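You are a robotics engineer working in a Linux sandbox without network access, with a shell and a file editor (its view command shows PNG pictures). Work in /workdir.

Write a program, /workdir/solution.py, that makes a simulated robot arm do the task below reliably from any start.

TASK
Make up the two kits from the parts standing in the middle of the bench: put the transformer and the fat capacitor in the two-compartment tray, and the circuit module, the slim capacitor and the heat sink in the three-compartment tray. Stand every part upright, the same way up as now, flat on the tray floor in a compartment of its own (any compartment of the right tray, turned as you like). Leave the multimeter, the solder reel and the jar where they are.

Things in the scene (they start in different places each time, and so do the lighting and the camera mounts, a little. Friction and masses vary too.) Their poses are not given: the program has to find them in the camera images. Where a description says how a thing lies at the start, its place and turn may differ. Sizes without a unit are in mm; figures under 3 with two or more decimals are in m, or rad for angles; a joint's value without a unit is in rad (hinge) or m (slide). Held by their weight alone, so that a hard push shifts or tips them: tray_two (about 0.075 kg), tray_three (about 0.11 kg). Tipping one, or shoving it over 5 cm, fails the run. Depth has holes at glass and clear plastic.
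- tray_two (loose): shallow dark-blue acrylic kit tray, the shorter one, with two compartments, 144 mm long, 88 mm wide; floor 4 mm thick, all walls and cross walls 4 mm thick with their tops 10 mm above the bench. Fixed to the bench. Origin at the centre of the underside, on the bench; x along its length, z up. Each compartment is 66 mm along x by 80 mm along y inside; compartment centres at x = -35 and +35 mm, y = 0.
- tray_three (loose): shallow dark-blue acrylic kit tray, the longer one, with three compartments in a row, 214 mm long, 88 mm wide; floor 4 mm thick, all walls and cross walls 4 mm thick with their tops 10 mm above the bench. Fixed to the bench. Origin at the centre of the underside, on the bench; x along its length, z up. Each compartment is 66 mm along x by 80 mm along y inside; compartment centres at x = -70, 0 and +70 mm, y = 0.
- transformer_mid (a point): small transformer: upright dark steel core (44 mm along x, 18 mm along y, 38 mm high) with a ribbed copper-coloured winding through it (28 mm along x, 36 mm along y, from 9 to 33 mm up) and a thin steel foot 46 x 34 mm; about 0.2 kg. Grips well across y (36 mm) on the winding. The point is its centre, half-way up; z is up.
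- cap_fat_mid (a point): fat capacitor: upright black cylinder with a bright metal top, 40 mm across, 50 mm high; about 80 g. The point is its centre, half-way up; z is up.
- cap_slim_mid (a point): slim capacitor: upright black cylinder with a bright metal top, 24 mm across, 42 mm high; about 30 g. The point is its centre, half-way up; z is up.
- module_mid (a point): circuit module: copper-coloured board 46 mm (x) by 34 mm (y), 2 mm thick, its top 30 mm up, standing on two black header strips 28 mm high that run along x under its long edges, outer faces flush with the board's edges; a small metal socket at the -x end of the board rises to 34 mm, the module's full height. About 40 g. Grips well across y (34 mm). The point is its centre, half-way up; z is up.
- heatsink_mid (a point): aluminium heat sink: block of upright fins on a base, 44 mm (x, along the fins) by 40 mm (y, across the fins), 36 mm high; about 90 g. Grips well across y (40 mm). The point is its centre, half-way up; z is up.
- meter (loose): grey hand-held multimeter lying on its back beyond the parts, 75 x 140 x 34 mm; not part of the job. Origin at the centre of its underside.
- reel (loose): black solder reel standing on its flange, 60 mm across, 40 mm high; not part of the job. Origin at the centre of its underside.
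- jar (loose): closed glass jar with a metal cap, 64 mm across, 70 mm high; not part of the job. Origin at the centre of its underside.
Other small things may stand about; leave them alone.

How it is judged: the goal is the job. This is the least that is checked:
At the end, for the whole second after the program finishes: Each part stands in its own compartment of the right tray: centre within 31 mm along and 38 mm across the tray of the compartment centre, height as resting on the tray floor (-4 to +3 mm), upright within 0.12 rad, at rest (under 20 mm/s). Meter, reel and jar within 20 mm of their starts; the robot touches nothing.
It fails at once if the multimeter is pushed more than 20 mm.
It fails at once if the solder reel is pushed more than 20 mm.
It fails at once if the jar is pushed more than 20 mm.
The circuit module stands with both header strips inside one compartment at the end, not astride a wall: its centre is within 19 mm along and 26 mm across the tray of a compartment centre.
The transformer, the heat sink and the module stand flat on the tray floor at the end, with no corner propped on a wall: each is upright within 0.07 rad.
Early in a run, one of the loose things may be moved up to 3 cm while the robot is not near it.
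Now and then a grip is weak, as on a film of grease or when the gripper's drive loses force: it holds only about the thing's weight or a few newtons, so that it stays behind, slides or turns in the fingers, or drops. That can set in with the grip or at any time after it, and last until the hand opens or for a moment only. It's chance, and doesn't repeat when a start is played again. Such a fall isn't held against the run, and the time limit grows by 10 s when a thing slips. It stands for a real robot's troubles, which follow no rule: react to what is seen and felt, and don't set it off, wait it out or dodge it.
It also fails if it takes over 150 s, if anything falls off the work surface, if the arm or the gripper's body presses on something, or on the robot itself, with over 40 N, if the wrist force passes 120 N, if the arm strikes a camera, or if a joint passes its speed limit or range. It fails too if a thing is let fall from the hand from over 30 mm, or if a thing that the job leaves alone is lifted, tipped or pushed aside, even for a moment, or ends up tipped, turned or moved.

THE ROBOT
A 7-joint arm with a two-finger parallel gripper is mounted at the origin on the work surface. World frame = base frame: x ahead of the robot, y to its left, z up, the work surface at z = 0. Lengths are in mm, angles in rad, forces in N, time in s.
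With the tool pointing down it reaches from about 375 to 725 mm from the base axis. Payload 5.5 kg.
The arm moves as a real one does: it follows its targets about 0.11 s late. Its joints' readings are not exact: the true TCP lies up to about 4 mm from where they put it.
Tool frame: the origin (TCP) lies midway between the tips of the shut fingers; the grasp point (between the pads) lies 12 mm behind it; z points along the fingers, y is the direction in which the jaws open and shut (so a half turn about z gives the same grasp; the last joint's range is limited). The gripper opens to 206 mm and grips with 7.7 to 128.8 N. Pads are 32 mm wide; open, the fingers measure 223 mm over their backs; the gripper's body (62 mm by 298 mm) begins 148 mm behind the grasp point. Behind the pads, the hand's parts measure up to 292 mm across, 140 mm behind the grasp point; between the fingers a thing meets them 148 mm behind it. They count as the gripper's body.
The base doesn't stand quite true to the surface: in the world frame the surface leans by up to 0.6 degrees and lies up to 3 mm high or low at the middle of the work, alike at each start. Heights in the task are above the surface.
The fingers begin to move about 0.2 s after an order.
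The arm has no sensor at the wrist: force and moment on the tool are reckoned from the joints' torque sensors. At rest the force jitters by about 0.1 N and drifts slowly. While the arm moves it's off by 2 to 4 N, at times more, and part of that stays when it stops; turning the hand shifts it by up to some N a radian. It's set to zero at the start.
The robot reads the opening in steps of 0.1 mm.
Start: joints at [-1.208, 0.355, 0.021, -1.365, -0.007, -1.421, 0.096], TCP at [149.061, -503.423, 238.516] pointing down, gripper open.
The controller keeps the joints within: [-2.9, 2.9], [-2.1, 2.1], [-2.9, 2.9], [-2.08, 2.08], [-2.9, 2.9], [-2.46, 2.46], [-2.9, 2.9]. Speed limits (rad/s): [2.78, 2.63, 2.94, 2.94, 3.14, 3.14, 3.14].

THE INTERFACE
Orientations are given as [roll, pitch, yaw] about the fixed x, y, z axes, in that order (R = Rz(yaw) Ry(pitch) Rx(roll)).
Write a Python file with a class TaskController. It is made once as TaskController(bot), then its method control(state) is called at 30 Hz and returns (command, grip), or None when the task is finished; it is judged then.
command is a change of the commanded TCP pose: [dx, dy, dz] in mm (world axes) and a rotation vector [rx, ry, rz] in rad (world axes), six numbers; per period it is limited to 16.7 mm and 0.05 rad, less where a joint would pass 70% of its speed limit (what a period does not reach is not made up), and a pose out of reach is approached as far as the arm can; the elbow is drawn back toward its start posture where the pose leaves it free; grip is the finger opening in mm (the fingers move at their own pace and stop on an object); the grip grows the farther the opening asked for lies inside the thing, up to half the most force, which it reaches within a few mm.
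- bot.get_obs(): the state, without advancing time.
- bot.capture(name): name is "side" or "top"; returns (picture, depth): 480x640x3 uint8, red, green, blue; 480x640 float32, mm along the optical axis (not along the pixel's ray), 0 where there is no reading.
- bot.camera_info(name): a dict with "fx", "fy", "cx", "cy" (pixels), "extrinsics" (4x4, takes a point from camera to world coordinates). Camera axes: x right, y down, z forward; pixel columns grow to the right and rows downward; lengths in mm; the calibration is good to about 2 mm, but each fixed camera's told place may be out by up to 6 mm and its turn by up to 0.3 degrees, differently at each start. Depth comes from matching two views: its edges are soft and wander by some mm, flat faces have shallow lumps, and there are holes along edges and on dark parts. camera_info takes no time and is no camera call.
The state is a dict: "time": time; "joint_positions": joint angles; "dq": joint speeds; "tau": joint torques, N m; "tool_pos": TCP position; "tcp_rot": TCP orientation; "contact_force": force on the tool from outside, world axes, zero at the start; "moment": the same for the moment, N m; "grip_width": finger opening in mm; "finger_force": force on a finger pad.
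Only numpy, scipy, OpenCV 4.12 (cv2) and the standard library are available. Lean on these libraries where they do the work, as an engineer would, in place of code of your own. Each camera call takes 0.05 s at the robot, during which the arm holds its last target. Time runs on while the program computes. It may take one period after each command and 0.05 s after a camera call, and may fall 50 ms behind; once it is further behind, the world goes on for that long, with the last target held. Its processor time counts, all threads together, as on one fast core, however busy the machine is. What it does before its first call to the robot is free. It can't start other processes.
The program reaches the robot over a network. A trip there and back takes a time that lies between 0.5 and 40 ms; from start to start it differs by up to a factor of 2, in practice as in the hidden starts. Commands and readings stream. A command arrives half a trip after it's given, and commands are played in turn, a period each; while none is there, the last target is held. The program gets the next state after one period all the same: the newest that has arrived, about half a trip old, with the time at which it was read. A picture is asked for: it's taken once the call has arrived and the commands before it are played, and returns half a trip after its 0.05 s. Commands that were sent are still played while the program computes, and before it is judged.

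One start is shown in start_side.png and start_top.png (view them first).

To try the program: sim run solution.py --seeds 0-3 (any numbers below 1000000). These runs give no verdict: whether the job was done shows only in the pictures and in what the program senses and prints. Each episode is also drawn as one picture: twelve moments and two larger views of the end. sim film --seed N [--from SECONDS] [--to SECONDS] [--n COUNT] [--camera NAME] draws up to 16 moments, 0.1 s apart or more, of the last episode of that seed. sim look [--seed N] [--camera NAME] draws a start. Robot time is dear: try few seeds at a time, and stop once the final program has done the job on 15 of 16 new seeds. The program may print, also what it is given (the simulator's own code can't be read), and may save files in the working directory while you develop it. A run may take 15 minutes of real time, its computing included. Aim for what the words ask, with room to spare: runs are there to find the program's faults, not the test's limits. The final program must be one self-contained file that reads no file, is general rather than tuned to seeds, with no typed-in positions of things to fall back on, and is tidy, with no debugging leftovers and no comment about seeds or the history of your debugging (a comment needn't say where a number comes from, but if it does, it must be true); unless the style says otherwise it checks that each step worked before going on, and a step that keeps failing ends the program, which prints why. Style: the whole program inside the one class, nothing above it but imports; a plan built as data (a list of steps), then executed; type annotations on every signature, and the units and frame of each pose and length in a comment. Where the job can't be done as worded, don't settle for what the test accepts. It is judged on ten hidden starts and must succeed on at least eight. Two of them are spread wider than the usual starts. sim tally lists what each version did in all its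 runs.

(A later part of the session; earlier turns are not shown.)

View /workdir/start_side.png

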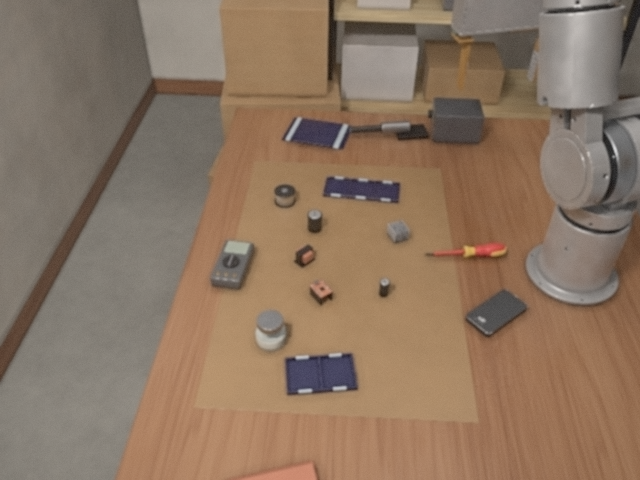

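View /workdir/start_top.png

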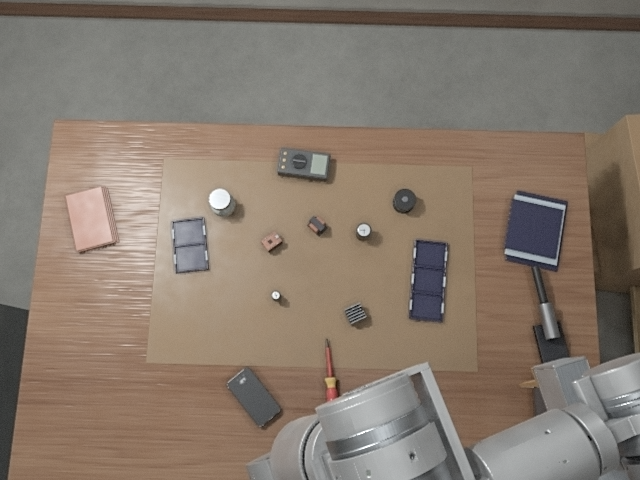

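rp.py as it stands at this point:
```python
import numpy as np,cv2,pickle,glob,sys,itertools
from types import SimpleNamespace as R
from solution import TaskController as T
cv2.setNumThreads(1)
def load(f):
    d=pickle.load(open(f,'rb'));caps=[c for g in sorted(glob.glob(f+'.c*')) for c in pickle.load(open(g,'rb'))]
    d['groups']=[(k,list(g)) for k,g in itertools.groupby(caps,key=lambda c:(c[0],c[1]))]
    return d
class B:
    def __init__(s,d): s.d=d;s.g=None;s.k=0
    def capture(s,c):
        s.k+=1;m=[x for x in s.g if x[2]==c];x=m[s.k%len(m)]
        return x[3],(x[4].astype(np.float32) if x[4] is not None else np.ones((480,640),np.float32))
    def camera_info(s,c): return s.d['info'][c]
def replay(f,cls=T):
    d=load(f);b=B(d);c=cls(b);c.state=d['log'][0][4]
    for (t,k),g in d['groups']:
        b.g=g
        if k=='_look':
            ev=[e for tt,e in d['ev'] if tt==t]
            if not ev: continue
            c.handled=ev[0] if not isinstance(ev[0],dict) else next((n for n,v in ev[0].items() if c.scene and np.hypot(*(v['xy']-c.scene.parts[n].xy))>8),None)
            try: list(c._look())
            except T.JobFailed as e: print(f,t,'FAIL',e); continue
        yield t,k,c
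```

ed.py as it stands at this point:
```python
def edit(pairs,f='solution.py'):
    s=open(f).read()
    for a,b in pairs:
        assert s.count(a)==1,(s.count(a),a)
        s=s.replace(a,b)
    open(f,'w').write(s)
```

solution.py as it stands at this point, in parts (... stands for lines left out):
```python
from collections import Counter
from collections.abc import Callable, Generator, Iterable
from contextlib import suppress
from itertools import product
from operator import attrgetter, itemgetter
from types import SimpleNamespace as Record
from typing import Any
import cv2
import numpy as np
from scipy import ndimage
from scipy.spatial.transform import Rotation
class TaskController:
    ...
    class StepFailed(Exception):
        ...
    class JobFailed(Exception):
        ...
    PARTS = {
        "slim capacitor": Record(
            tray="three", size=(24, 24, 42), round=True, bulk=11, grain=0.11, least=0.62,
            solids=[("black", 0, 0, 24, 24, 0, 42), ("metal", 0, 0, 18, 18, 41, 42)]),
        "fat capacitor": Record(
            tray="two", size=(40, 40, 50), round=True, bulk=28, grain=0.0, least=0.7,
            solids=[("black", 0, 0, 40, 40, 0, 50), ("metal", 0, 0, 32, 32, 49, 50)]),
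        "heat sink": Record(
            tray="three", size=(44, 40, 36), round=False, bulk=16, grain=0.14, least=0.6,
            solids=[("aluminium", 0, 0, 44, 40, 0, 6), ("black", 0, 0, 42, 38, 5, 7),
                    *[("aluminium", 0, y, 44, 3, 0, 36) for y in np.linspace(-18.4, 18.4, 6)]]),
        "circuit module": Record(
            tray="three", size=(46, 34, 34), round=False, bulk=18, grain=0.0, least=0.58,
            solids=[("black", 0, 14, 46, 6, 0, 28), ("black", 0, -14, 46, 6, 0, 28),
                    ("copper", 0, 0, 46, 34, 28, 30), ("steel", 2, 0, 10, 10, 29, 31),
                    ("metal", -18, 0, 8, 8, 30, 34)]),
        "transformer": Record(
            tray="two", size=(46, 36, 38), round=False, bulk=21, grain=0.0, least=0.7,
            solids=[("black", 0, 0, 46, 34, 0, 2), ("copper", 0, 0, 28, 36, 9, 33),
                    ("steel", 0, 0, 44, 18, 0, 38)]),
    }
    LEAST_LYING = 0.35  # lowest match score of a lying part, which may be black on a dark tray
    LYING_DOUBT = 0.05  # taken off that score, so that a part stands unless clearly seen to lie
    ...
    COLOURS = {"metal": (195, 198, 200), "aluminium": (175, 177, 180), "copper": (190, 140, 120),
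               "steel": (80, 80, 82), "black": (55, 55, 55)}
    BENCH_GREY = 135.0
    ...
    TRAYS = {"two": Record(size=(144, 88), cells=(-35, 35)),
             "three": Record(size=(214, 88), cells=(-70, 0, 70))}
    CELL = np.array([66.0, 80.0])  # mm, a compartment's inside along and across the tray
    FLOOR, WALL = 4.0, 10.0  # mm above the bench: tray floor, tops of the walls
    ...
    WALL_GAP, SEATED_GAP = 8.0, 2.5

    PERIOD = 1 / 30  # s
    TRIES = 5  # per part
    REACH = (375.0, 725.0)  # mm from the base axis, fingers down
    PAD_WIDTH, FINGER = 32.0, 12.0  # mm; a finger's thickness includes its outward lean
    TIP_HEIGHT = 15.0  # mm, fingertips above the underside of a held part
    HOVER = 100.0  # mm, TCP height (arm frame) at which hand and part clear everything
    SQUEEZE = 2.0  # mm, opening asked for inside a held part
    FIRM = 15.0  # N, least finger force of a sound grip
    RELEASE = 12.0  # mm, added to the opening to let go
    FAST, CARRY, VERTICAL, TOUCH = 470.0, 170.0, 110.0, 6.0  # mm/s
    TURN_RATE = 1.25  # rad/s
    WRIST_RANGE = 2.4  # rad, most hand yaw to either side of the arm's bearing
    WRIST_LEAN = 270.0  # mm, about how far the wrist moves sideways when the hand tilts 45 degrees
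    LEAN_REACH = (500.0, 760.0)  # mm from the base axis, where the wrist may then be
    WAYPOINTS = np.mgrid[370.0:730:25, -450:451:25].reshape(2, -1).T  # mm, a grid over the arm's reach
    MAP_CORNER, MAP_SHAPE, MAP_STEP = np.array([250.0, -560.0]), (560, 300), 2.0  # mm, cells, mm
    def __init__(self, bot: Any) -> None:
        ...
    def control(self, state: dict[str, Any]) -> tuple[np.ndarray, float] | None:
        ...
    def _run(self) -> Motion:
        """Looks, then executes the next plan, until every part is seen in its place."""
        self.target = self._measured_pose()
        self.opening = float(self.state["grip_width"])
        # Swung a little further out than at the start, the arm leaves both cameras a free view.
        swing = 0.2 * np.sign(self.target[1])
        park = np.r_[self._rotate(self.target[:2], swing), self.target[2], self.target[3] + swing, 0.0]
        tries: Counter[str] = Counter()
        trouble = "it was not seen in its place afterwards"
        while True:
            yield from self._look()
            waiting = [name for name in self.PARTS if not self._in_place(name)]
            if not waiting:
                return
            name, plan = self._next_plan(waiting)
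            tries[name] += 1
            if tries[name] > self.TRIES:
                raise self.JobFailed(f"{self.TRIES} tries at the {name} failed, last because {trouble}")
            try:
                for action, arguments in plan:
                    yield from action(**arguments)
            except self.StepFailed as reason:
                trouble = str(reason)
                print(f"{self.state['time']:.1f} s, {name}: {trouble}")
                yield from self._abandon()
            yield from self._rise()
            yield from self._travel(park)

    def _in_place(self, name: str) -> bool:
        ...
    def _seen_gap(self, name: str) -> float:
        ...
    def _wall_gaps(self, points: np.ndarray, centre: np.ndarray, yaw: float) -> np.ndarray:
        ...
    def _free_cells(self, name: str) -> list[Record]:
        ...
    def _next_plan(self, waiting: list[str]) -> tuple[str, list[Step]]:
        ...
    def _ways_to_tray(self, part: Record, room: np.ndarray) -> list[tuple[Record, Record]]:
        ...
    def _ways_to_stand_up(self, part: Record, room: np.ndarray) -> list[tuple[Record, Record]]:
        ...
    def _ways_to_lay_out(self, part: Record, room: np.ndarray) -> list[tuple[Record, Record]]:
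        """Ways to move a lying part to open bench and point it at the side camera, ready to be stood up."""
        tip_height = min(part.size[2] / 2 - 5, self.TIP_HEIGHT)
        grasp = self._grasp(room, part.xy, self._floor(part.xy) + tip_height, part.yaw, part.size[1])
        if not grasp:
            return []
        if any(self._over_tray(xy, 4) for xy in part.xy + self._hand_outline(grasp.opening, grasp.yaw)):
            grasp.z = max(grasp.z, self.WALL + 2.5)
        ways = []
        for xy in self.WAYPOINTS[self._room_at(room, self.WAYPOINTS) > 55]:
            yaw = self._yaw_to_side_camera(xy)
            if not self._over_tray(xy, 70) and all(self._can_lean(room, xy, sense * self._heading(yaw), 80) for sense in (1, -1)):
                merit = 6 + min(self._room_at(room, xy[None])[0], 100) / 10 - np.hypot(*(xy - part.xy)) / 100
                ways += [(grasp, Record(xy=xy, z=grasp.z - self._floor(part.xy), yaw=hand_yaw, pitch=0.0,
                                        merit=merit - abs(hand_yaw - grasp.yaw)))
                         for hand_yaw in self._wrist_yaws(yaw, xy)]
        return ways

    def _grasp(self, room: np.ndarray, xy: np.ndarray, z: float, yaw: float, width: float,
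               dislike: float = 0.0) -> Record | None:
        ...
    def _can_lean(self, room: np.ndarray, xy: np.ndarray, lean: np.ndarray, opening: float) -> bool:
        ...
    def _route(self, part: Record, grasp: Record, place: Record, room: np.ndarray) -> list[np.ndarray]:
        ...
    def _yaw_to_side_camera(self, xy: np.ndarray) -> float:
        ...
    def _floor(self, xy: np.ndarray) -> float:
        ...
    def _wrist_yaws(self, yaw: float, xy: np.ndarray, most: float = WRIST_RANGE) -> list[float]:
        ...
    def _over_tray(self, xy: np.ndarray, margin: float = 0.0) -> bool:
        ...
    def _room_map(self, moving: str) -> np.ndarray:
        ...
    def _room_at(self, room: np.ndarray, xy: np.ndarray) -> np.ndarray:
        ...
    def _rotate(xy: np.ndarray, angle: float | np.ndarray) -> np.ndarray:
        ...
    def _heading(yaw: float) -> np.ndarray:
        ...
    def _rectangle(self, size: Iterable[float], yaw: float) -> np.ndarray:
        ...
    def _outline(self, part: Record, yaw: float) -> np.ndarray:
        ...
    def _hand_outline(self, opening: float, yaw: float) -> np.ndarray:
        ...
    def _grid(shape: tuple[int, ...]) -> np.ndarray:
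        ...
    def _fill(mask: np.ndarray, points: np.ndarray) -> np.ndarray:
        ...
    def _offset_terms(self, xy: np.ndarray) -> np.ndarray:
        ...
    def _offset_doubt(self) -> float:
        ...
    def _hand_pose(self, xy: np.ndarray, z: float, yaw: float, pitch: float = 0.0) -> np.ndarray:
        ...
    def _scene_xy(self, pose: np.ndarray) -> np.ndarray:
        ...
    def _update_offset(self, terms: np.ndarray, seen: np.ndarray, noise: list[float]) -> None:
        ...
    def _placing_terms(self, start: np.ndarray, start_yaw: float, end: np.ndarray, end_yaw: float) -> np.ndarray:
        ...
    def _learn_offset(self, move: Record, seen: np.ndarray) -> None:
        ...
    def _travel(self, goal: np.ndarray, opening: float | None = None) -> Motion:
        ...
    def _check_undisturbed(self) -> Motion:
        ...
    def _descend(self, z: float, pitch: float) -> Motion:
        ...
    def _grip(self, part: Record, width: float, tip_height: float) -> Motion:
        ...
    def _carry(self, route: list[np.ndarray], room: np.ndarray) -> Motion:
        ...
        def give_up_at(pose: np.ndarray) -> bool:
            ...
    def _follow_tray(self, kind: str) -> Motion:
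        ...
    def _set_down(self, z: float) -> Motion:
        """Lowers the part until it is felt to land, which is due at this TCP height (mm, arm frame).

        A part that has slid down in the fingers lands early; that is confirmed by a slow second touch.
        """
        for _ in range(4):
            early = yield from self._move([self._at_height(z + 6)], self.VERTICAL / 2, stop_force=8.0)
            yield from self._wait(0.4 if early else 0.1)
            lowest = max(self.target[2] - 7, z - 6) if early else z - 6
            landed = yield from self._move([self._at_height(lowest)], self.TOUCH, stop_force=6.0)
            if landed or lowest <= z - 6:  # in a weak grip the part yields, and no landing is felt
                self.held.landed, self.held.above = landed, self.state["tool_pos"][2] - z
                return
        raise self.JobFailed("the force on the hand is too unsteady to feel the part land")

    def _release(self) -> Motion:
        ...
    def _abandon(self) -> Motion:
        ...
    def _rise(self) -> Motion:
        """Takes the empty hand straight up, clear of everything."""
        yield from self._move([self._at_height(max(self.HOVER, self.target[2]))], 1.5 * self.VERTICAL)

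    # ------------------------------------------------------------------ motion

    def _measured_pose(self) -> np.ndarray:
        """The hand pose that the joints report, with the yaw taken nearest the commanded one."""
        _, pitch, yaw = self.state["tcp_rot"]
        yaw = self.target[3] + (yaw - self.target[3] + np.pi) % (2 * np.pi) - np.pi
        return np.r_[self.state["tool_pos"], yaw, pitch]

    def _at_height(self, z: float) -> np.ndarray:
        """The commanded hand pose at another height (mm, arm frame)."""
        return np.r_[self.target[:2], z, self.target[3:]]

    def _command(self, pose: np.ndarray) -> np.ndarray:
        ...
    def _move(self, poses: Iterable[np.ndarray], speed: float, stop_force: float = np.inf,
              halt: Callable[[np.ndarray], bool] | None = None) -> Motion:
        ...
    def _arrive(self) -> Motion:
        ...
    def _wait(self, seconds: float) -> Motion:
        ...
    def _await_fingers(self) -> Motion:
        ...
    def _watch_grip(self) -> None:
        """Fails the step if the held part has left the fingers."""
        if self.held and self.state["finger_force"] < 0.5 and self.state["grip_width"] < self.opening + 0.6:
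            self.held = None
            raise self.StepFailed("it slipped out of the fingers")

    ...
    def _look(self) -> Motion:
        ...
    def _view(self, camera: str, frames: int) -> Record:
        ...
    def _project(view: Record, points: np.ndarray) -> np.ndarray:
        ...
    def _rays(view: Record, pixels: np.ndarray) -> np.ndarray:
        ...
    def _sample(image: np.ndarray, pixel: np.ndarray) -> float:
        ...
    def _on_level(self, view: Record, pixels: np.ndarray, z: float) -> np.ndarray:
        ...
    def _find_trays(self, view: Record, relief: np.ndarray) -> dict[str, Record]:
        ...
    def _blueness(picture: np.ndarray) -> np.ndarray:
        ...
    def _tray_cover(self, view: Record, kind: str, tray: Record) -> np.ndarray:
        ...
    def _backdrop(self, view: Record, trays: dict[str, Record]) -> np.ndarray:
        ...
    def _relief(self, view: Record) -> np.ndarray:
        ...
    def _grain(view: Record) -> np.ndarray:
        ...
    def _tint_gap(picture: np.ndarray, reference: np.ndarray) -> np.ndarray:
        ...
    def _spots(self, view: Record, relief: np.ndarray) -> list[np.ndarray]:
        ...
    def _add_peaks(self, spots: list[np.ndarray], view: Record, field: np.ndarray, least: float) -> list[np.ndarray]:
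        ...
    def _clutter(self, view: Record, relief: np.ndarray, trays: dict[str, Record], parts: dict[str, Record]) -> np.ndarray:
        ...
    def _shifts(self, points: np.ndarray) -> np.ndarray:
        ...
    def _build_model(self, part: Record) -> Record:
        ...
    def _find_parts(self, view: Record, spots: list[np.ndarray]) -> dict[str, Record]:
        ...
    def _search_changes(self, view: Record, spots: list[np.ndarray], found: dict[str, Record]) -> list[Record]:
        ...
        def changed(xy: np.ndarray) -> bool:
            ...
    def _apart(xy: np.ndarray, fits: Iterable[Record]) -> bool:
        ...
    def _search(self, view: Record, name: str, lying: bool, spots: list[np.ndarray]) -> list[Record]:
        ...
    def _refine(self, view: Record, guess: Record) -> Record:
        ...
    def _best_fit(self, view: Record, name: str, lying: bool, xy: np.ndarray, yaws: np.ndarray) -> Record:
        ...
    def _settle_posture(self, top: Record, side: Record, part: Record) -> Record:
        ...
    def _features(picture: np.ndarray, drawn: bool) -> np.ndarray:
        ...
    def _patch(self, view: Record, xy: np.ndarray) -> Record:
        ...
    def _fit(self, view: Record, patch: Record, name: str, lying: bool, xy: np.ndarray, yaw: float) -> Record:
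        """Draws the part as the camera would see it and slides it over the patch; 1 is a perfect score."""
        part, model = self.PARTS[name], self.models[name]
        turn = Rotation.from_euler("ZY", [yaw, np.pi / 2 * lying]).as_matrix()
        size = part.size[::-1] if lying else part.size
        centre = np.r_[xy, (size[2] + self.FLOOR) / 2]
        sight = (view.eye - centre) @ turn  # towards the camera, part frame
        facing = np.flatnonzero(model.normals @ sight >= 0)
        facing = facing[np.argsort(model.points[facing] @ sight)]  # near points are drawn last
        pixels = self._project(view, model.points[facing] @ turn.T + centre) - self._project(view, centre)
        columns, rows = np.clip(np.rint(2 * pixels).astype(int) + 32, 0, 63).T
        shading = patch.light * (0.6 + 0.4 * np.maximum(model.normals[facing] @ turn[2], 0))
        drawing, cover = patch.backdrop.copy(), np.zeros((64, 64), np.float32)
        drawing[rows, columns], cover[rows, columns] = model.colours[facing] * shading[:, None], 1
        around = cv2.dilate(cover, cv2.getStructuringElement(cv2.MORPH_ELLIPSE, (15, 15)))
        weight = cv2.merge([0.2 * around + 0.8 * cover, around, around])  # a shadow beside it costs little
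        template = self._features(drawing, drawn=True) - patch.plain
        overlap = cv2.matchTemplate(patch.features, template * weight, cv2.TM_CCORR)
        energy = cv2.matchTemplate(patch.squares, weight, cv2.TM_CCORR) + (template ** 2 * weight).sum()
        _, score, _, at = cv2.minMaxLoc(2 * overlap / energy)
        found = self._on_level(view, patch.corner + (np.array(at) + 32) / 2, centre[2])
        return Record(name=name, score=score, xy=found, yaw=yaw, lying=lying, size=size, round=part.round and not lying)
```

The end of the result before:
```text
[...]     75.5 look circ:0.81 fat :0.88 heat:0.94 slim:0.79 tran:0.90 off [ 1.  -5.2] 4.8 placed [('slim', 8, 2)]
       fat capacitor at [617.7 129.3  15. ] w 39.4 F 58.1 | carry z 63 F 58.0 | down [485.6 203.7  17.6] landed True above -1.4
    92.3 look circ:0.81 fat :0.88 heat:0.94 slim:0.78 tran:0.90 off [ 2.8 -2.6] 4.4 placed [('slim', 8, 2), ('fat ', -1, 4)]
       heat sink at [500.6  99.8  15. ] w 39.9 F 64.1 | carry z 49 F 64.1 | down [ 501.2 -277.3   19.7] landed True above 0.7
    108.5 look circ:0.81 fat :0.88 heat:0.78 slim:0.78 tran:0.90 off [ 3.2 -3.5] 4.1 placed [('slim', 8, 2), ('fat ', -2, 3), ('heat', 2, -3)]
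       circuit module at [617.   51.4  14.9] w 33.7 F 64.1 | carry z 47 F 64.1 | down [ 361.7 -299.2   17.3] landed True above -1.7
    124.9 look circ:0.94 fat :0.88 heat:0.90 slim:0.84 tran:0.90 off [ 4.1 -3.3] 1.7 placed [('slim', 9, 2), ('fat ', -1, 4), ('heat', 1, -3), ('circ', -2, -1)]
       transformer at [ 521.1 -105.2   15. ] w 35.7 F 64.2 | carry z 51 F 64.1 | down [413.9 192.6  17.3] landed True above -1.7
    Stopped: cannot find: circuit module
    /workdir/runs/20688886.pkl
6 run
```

```bash
cd /workdir; cat > t11.py <<'E'
from rp import *
rows=[]
for f,i in(('20604942',3),('20688886',-1)):
    d=load(f'runs/{f}.pkl');gs=[g for k,g in d['groups'] if k[1]=='_look']
    rows.append(np.hstack([[x[3] for x in gs[i] if x[2]==c][0][a:a+240,b:b+300,::-1] for c,a,b in(('top',200,260),('side',110,220))]))
    L=d['log']
    print([(round(x[0],1),x[1],x[4]['joint_positions'].round(1).tolist(),x[2].round(1).tolist()) for x in L if abs(x[4]['dq']).max()>1.7][::4])
    print([(round(x[0],1),x[4]['joint_positions'].round(2).tolist()) for x in L if x[1]=='_look'])
cv2.imwrite('v_a.png',cv2.resize(np.vstack(rows),None,fx=3,fy=3,interpolation=cv2.INTER_CUBIC))
L=load('runs/20538069.pkl')['log'];print([(round(x[4]['tool_pos'][2],1),round(x[4]['contact_force'][2])) for x in L if 34<x[0]<36.3])
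E
python3 t11.py; sim film --seed 25 --from 37 --to 44 --n 12 --camera side
```

View /workdir/v_a.png

```text
[(43.5, '_travel', [-0.1, 0.6, -0.3, -1.8, -0.6, -0.9, 2.0], [302.2, -480.6, 151.3, -1.9, -0.5]), (43.7, '_travel', [-0.3, 0.4, -0.3, -1.9, -0.5, -0.8, 1.7], [246.1, -500.6, 170.5, -1.8, -0.4]), (43.8, '_travel', [-0.5, 0.3, -0.2, -1.9, -0.4, -0.8, 1.4], [188.4, -514.4, 189.9, -1.7, -0.3]), (43.9, '_travel', [-0.6, 0.3, -0.2, -1.8, -0.3, -0.9, 1.1], [129.6, -521.8, 209.7, -1.6, -0.2]), (44.1, '_travel', [-0.8, 0.3, -0.2, -1.8, -0.2, -0.9, 0.8], [76.5, -523.4, 227.7, -1.5, -0.1]), (44.2, '_travel', [-1.0, 0.3, -0.1, -1.7, -0.1, -1.1, 0.5], [49.7, -522.8, 236.9, -1.5, -0.0])]
[(0.0, [-1.21, 0.36, 0.02, -1.37, -0.01, -1.42, 0.1]), (12.6, [-1.26, 0.42, -0.2, -1.31, 0.08, -1.43, 0.02]), (27.2, [-1.34, 0.38, -0.09, -1.34, 0.03, -1.42, 0.06]), (46.2, [-1.33, 0.38, -0.05, -1.35, -0.01, -1.42, 0.1]), (55.1, [-1.24, 0.42, -0.2, -1.31, 0.05, -1.43, 0.05]), (64.2, [-1.23, 0.42, -0.21, -1.31, 0.06, -1.43, 0.05]), (65.1, [-1.24, 0.42, -0.2, -1.31, 0.05, -1.43, 0.06])]
[(72.2, '_travel', [-0.1, 0.5, -0.2, -1.7, -0.5, -1.1, 2.1], [304.7, -423.8, 156.8, -2.0, -0.5]), (72.3, '_travel', [-0.2, 0.4, -0.2, -1.8, -0.5, -1.0, 1.8], [254.2, -456.1, 174.2, -1.9, -0.4]), (72.5, '_travel', [-0.4, 0.3, -0.2, -1.9, -0.4, -0.9, 1.5], [200.3, -482.5, 191.7, -1.8, -0.3]), (72.6, '_travel', [-0.6, 0.3, -0.2, -1.8, -0.3, -0.9, 1.2], [143.8, -502.4, 209.1, -1.7, -0.2]), (72.7, '_travel', [-0.7, 0.2, -0.2, -1.8, -0.2, -1.0, 1.0], [88.2, -515.7, 225.7, -1.6, -0.1]), (72.9, '_travel', [-0.9, 0.2, -0.2, -1.7, -0.1, -1.1, 0.7], [53.5, -521.6, 235.9, -1.5, -0.0])]
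[(0.0, [-1.21, 0.36, 0.02, -1.37, -0.01, -1.42, 0.1]), (13.6, [-1.21, 0.45, -0.3, -1.28, 0.13, -1.43, -0.01]), (24.2, [-1.25, 0.42, -0.23, -1.3, 0.1, -1.43, 0.01]), (39.9, [-1.15, 0.49, -0.42, -1.25, 0.19, -1.44, -0.06]), (54.4, [-1.34, 0.38, -0.08, -1.34, 0.03, -1.42, 0.06]), (74.7, [-1.32, 0.38, -0.07, -1.35, -0.01, -1.42, 0.11]), (91.8, [-1.16, 0.45, -0.31, -1.28, 0.1, -1.43, 0.02]), (108.0, [-1.16, 0.46, -0.32, -1.28, 0.11, -1.43, 0.02]), (124.4, [-1.27, 0.4, -0.15, -1.32, 0.02, -1.42, 0.08]), (141.6, [-1.07, 0.52, -0.5, -1.23, 0.21, -1.45, -0.06]), (142.3, [-1.09, 0.51, -0.48, -1.24, 0.2, -1.44, -0.05]), (143.0, [-1.09, 0.51, -0.48, -1.24, 0.19, -1.44, -0.04]), (143.9, [-1.09, 0.51, -0.47, -1.24, 0.19, -1.44, -0.04])]
[(np.float64(40.2), -1), (np.float64(40.7), -1), (np.float64(40.7), -1), (np.float64(40.6), -1), (np.float64(40.5), -1), (np.float64(40.4), -1), (np.float64(40.3), -1), (np.float64(40.2), -1), (np.float64(40.0), -1), (np.float64(39.7), 0), (np.float64(39.3), 0), (np.float64(38.7), 0), (np.float64(38.0), 1), (np.float64(37.0), 1), (np.float64(35.8), 1), (np.float64(34.6), 44), (np.float64(33.7), 76), (np.float64(33.2), 88), (np.float64(33.2), 75), (np.float64(33.3), 40), (np.float64(33.4), 23), (np.float64(33.5), 25), (np.float64(33.5), 24), (np.float64(33.5), 21), (np.float64(33.5), 20), (np.float64(33.5), 19), (np.float64(33.5), 18), (np.float64(33.5), 17), (np.float64(33.5), 16), (np.float64(33.6), 16), (np.float64(33.6), 15), (np.float64(33.6), 14), (np.float64(33.6), 14), (np.float64(33.6), 13), (np.float64(33.6), 12), (np.float64(33.6), 12), (np.float64(33.6), 11), (np.float64(33.7), 11), (np.float64(33.7), 10), (np.float64(33.7), 9), (np.float64(33.7), 9), (np.float64(33.7), 8), (np.float64(33.7), 8), (np.float64(33.7), 7), (np.float64(33.7), 7), (np.float64(33.7), 7), (np.float64(33.7), 10), (np.float64(33.6), 14), (np.float64(33.5), 18), (np.float64(33.5), 22), (np.float64(33.4), 26), (np.float64(33.4), 27), (np.float64(33.4), 27), (np.float64(33.5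), 20), (np.float64(33.5), 15), (np.float64(33.5), 13), (np.float64(33.5), 12), (np.float64(33.5), 12), (np.float64(33.6), 10), (np.float64(33.5), 0), (np.float64(33.5), 1), (np.float64(33.5), 1), (np.float64(33.5), 1), (np.float64(33.5), 1)]
picture: /workdir/pics/part_0_25.png
```

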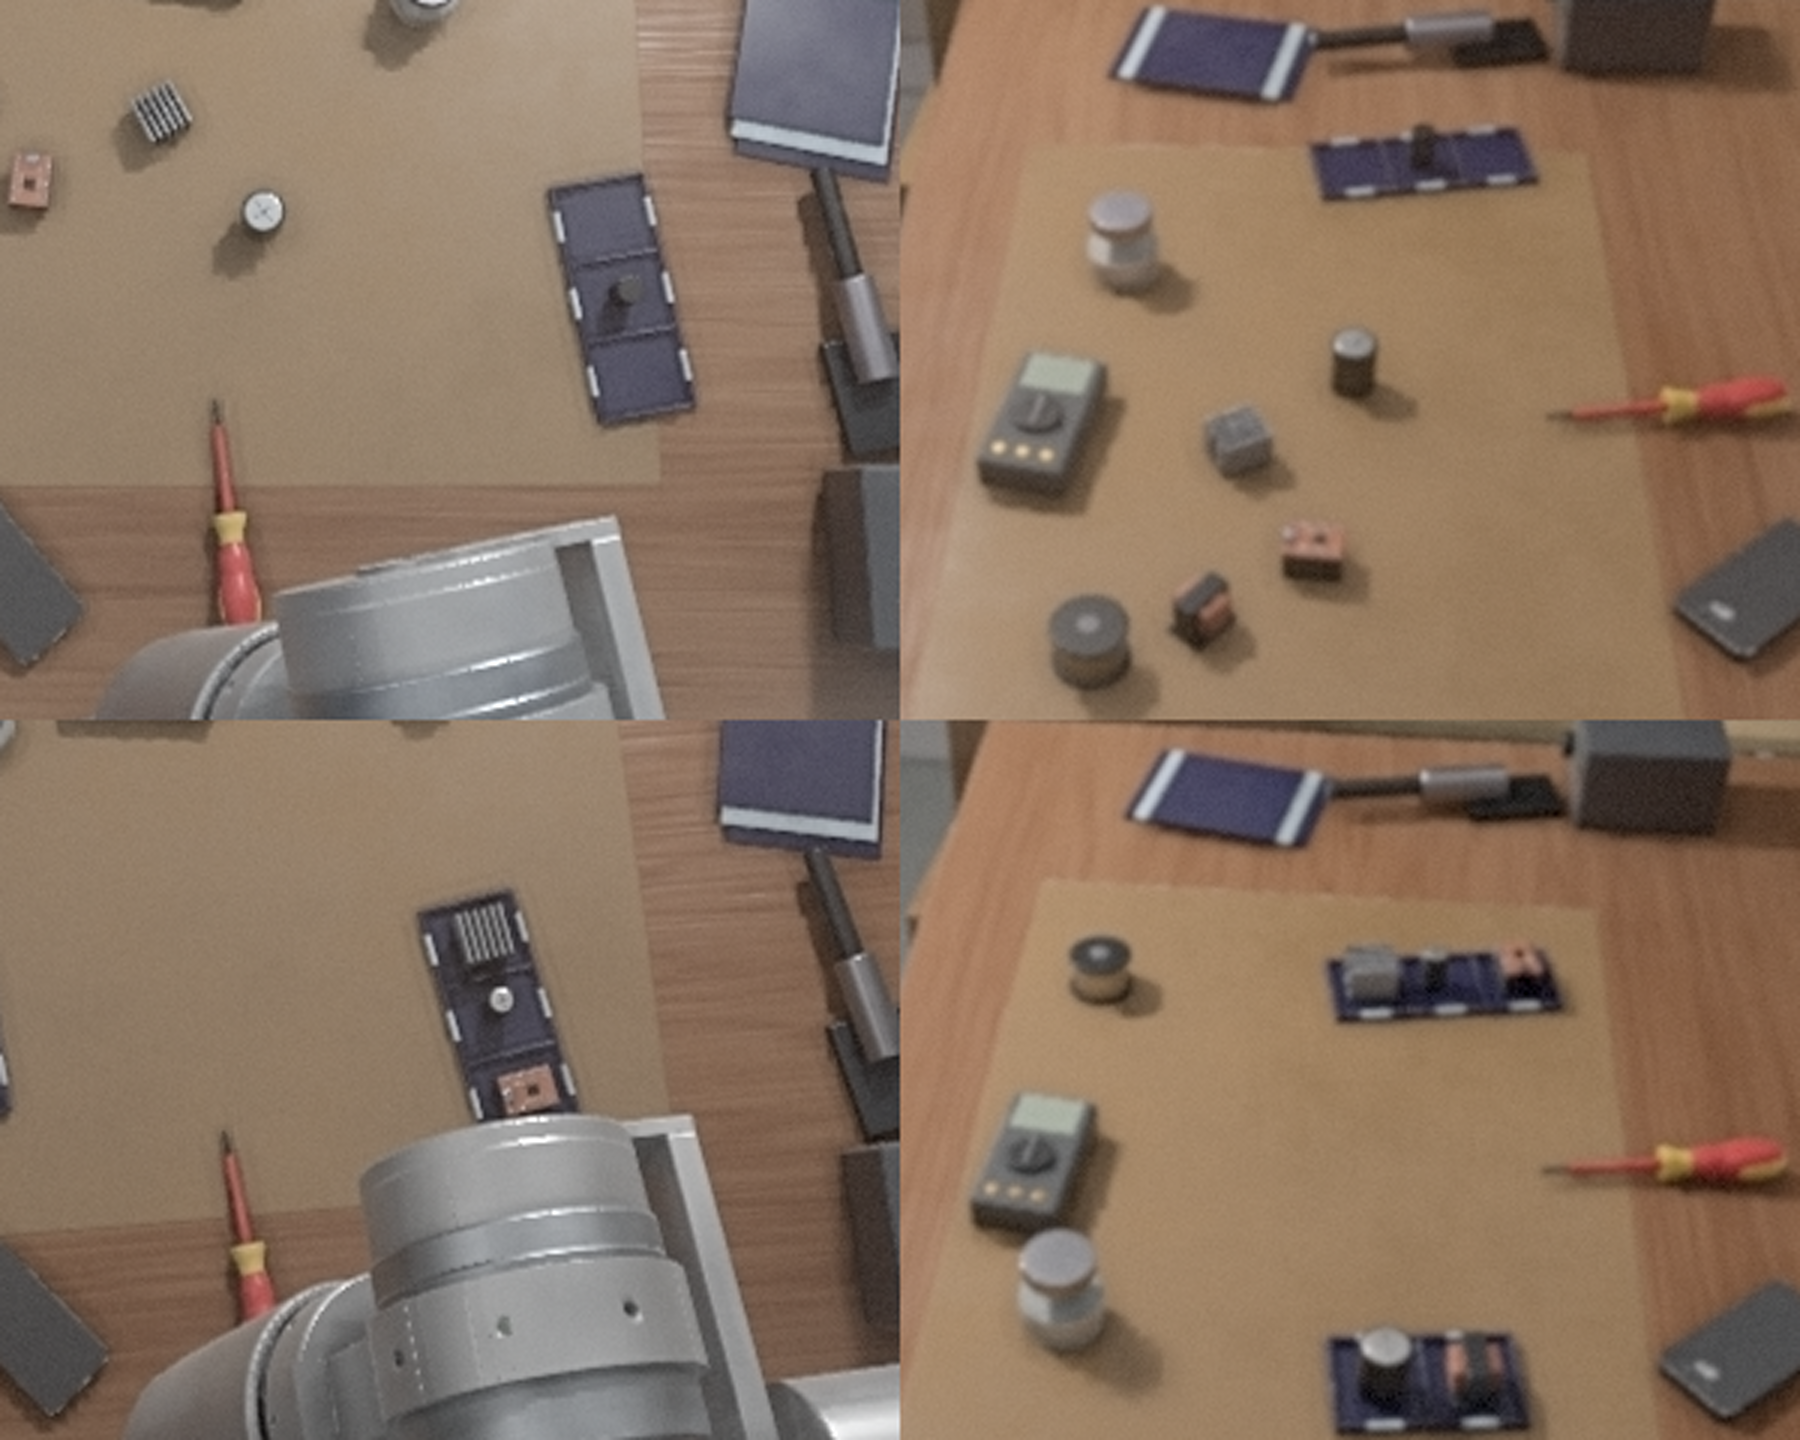

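```bash
cd /workdir; cat > t12.py <<'E'
from rp import *
ims=[]
for f in ['runs/20604942.pkl','runs/20688886.pkl','old/20152930.pkl','old/20195328.pkl','old/20207225.pkl']:
  k0=0
  for t,k,c in replay(f):
    p=c.scene.parts['slim capacitor']
    if k=='_look' and p.lying and abs(np.cos(p.yaw-c._yaw_to_side_camera(p.xy)))>.8 and k0<2:
        k0+=1;s=c.scene.side;pa=c._patch(s,p.xy)
        print(f,round(t),round(np.degrees(p.yaw)%360),[round(c._fit(s,pa,p.name,True,p.xy,p.yaw+x).score,2) for x in(0,np.pi)])
        ims.append(np.vstack([cv2.getRectSubPix(v.picture,(40,40),tuple(c._project(v,np.r_[p.xy,12]))) for v in(s,c.scene.top)]))
cv2.imwrite('v_a.png',cv2.resize(np.hstack(ims)[:,:,::-1],None,fx=6,fy=6,interpolation=cv2.INTER_CUBIC).clip(0,255).astype(np.uint8))
E
python3 t12.py
```

View /workdir/v_a.png

```text
runs/20604942.pkl 27 267 [0.65, 0.64]
runs/20688886.pkl 40 276 [0.84, 0.7]
runs/20688886.pkl 54 276 [0.81, 0.67]
runs/20688886.pkl 141.5833 FAIL cannot find: circuit module
old/20152930.pkl 13 243 [0.83, 0.73]
old/20195328.pkl 24 255 [0.74, 0.63]
old/20195328.pkl 33 285 [0.74, 0.62]
old/20207225.pkl 99 270 [0.8, 0.67]
old/20207225.pkl 112 273 [0.81, 0.66]
```

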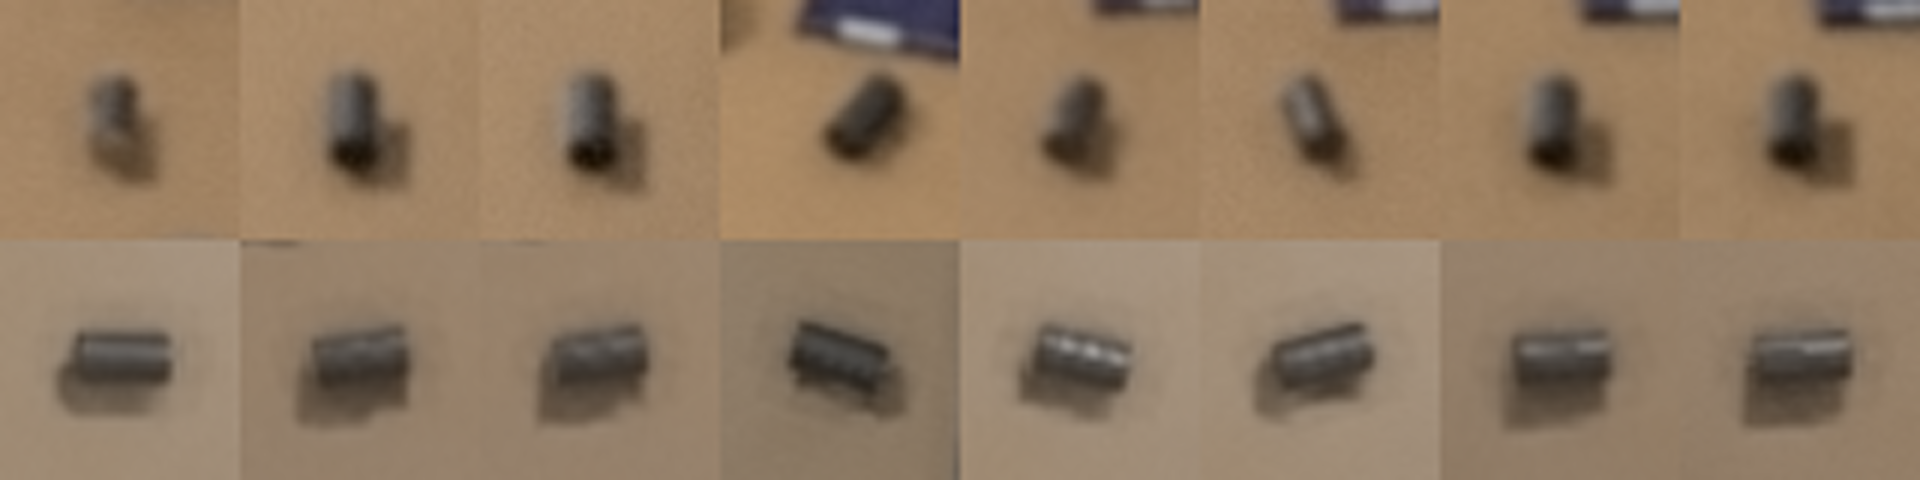

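```bash
cd /workdir; python3 - <<'E'
from ed import edit
edit([
('''        drawing[rows, columns], cover[rows, columns] = model.colours[facing] * shading[:, None], 1
''','''        colours = model.colours[facing] * shading[:, None]
        if lying:  # a metal top on edge mirrors the bench
            colours[(model.colours[facing] == self.COLOURS["metal"]).all(axis=1)] = 0.8 * patch.backdrop[32, 32]
        drawing[rows, columns], cover[rows, columns] = colours, 1
'''),
('SQUEEZE = 2.0  # mm, opening asked for inside a held part','SQUEEZE = 1.2  # mm, opening asked for inside a held part: 30 to 45 N, so it yields if it lands early'),
('FIRM = 15.0','FIRM = 12.0'),
('self.opening + 0.6:','self.opening + self.SQUEEZE / 2:'),
('self.VERTICAL / 2, stop_force=8.0','0.4 * self.VERTICAL, stop_force=8.0'),
('''        # Swung a little further out than at the start, the arm leaves both cameras a free view.
        swing = 0.2 * np.sign(self.target[1])
        park = np.r_[self._rotate(self.target[:2], swing), self.target[2], self.target[3] + swing, 0.0]
''','''        start, shoulder = self.target.copy(), self.state["joint_positions"][0]
'''),
('''            yield from self._travel(park)
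''','''            yield from self._park(start, shoulder)
'''),
('''        yield from self._move([self._at_height(max(self.HOVER, self.target[2]))], 1.5 * self.VERTICAL)
''','''        yield from self._move([self._at_height(max(self.HOVER, self.target[2]))], 1.5 * self.VERTICAL)
        if self.target[4]:
            yield from self._move([np.r_[self.target[:4], 0.0]], self.CARRY)

    def _park(self, start: np.ndarray, shoulder: float) -> Motion:
        """Clears the cameras' view: swings past the start hand pose until the first joint is past its start (rad).

        The elbow trails the hand, and it is the elbow that hides the bench from the top camera.
        """
        outward = np.sign(shoulder)
        for swing in outward * np.array([0.35, 0.55, 0.75]):
            yield from self._travel(np.r_[self._rotate(start[:2], swing), start[2], start[3] + swing, 0.0])
            if outward * (self.state["joint_positions"][0] - shoulder) > 0:
                return
'''),
('"""Takes the empty hand straight up, clear of everything."""','"""Takes the empty hand straight up, clear of everything, and points it down."""'),
('''            if not self._over_tray(xy, 70) and all(self._can_lean(room, xy, sense * self._heading(yaw), 80) for sense in (1, -1)):
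''','''            leans = [self._heading(yaw + turn) for turn in (-0.15, 0.15, np.pi - 0.15, np.pi + 0.15)]
            if not self._over_tray(xy, 70) and all(self._can_lean(room, xy, lean, 80) for lean in leans):
'''),
])
E
python3 t12.py
cat >> drop.py <<'E'
_B3=TaskController
class TaskController(_B3):
    flips=0
    def _ways_to_stand_up(s,part,room):
        w=super()._ways_to_stand_up(part,room)
        if w and s.flips<1: s.flips+=1; s.flip=True; return []
        s.flip=False; return w
    def _ways_to_lay_out(s,part,room):
        w=super()._ways_to_lay_out(part,room)
        if s.flip: w=[x for x in w if abs(x[0].yaw-x[1].yaw)>2]
        return w
    def _next_plan(s,w):
        if 'slim capacitor' not in w: raise s.JobFailed('slim done')
        return super()._next_plan(['slim capacitor'])
E
sed -i "s/s.plan=min(opts.*/s.plan={'slim capacitor':0}/" drop.py; mv runs/* old/; cat solution.py devtail.py drop.py > dev.py; sim run dev.py --seeds 21,25,42,43 | grep -v drawn | grep -v "^          t"
```

```text
runs/20604942.pkl 27 87 [0.77, 0.65]
runs/20688886.pkl 40 276 [0.84, 0.79]
runs/20688886.pkl 54 276 [0.81, 0.76]
runs/20688886.pkl 141.5833 FAIL cannot find: circuit module
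old/20152930.pkl 13 63 [0.85, 0.83]
old/20195328.pkl 24 78 [0.77, 0.74]
old/20195328.pkl 33 108 [0.76, 0.74]
old/20207225.pkl 99 270 [0.8, 0.77]
old/20207225.pkl 112 273 [0.81, 0.78]
seed 21: ran (32.62 s, 5.0 s of it while the program computed)
  peaks (forces smoothed over 0.04 s; joint_speed as a share of its limit): {'wrist_N': 12.18, 'joint_speed': 0.44}
  printed:
    3.2 look circ:0.81 fat :0.88 heat:0.94 slim:0.87 tran:0.91 off [4.6 1.6] 4.8 placed []
    INJECT 9.6667 slim capacitor [ 648. -122.   40.    0.    0.]
    10.1 s, slim capacitor: the grip weakened to 0.0 N
    15.1 look circ:0.81 fat :0.88 heat:0.94 slim:0.86 tran:0.91 off [4.6 1.6] 4.8 placed []
       slim capacitor at [ 625.5 -153.7   15.6] w 23.4 F 27.0 | carry z 55 F 27.0 | down [ 533.5 -261.9   18.9] landed True above -0.1
    31.1 look circ:0.81 fat :0.88 heat:0.94 slim:0.89 tran:0.91 off [9.5 4.2] 3.1 placed [('slim', -6, 1)]
    Stopped: slim done
    /workdir/runs/20915573.pkl
seed 25: ran (67.68 s, 6.88 s of it while the program computed)
  peaks (forces smoothed over 0.04 s; joint_speed as a share of its limit): {'wrist_N': 14.6, 'joint_speed': 0.55}
  printed:
    2.9 look circ:0.75 fat :0.92 heat:0.93 slim:0.86 tran:0.88 off [-1.  -0.7] 4.8 placed []
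    INJECT 8.85 slim capacitor [ 607. -198.   40.   -0.    0.]
    9.3 s, slim capacitor: the grip weakened to 0.0 N
    13.5 look circ:0.75 fat :0.92 heat:0.94 slim:0.75LYING51 tran:0.89 off [-1.  -0.7] 4.8 placed []
       slim capacitor at [ 561.8 -244.6    7.4] w 23.5 F 30.7 | carry z 37 F 30.7 | down [ 546.1 -199.7    6.9] landed True above -0.1
    29.1 look circ:0.76 fat :0.92 heat:0.94 slim:0.81LYING87 tran:0.88 off [-1.  -0.7] 4.8 placed []
       slim capacitor at [ 544.7 -195.4    6.9] w 23.5 F 30.6 | carry z 37 F 30.7 | down [ 546.1 -199.8    5.6] landed True above -1.4
    46.7 look circ:0.75 fat :0.92 heat:0.94 slim:0.82LYING90 tran:0.88 off [-1.  -0.7] 4.8 placed []
       slim capacitor at [ 546.2 -202.    15.5] w 23.3 F 21.3 | carry z 100 F 20.5 | down [ 439.1 -404.    27.8] landed True above 4.8
    66.2 look circ:0.76 fat :0.93 heat:0.94 slim:0.83 tran:0.89 off [-1.  -0.7] 4.8 placed [('slim', -3, 1)]
    Stopped: slim done
    /workdir/runs/20954358.pkl
seed 42: ran (30.98 s, 5.58 s of it while the program computed)
  peaks (forces smoothed over 0.04 s; joint_speed as a share of its limit): {'wrist_N': 13.46, 'joint_speed': 0.42}
  printed:
    3.4 look circ:0.81 fat :0.88 heat:0.95 slim:0.86 tran:0.90 off [-0.6 -0.7] 4.8 placed []
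    INJECT 9.1333 slim capacitor [ 582. -210.   40.    1.    0.]
    9.7 s, slim capacitor: it slipped out of the fingers
    15.2 look circ:0.81 fat :0.88 heat:0.94 slim:0.85 tran:0.90 off [-0.6 -0.7] 4.8 placed []
       slim capacitor at [ 539.9 -228.5   15.6] w 23.4 F 27.0 | carry z 55 F 27.0 | down [ 431.7 -292.1   18.7] landed True above -0.3
    29.5 look circ:0.81 fat :0.89 heat:0.94 slim:0.79 tran:0.91 off [ 4.2 -5.1] 3.2 placed [('slim', 6, -2)]
    Stopped: slim done
    /workdir/runs/20917826.pkl
seed 43: ran (36.74 s, 4.72 s of it while the program computed)
  peaks (forces smoothed over 0.04 s; joint_speed as a share of its limit): {'wrist_N': 13.99, 'joint_speed': 0.31}
  printed:
    2.9 look circ:0.85 fat :0.90 heat:0.96 slim:0.85 tran:0.94 off [0.2 2.2] 4.8 placed []
    5.9 s, slim capacitor: something on the bench has moved
    9.5 look circ:0.85 fat :0.91 heat:0.94 slim:0.86 tran:0.92 off [0.2 2.2] 4.8 placed []
    INJECT 15.8583 slim capacitor [ 640. -145.   40.   -1.    0.]
    16.3 s, slim capacitor: the grip weakened to 0.0 N
    20.6 look circ:0.85 fat :0.90 heat:0.94 slim:0.83 tran:0.92 off [0.2 2.2] 4.8 placed []
       slim capacitor at [ 597.7 -171.1   15.6] w 23.4 F 27.0 | carry z 55 F 27.0 | down [ 471.2 -246.    18.5] landed True above -0.5
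    35.3 look circ:0.85 fat :0.90 heat:0.94 slim:0.85 tran:0.92 off [-0.2  0.7] 3.1 placed [('slim', 0, 2)]
    Stopped: slim done
    /workdir/runs/20929323.pkl
4 run
```

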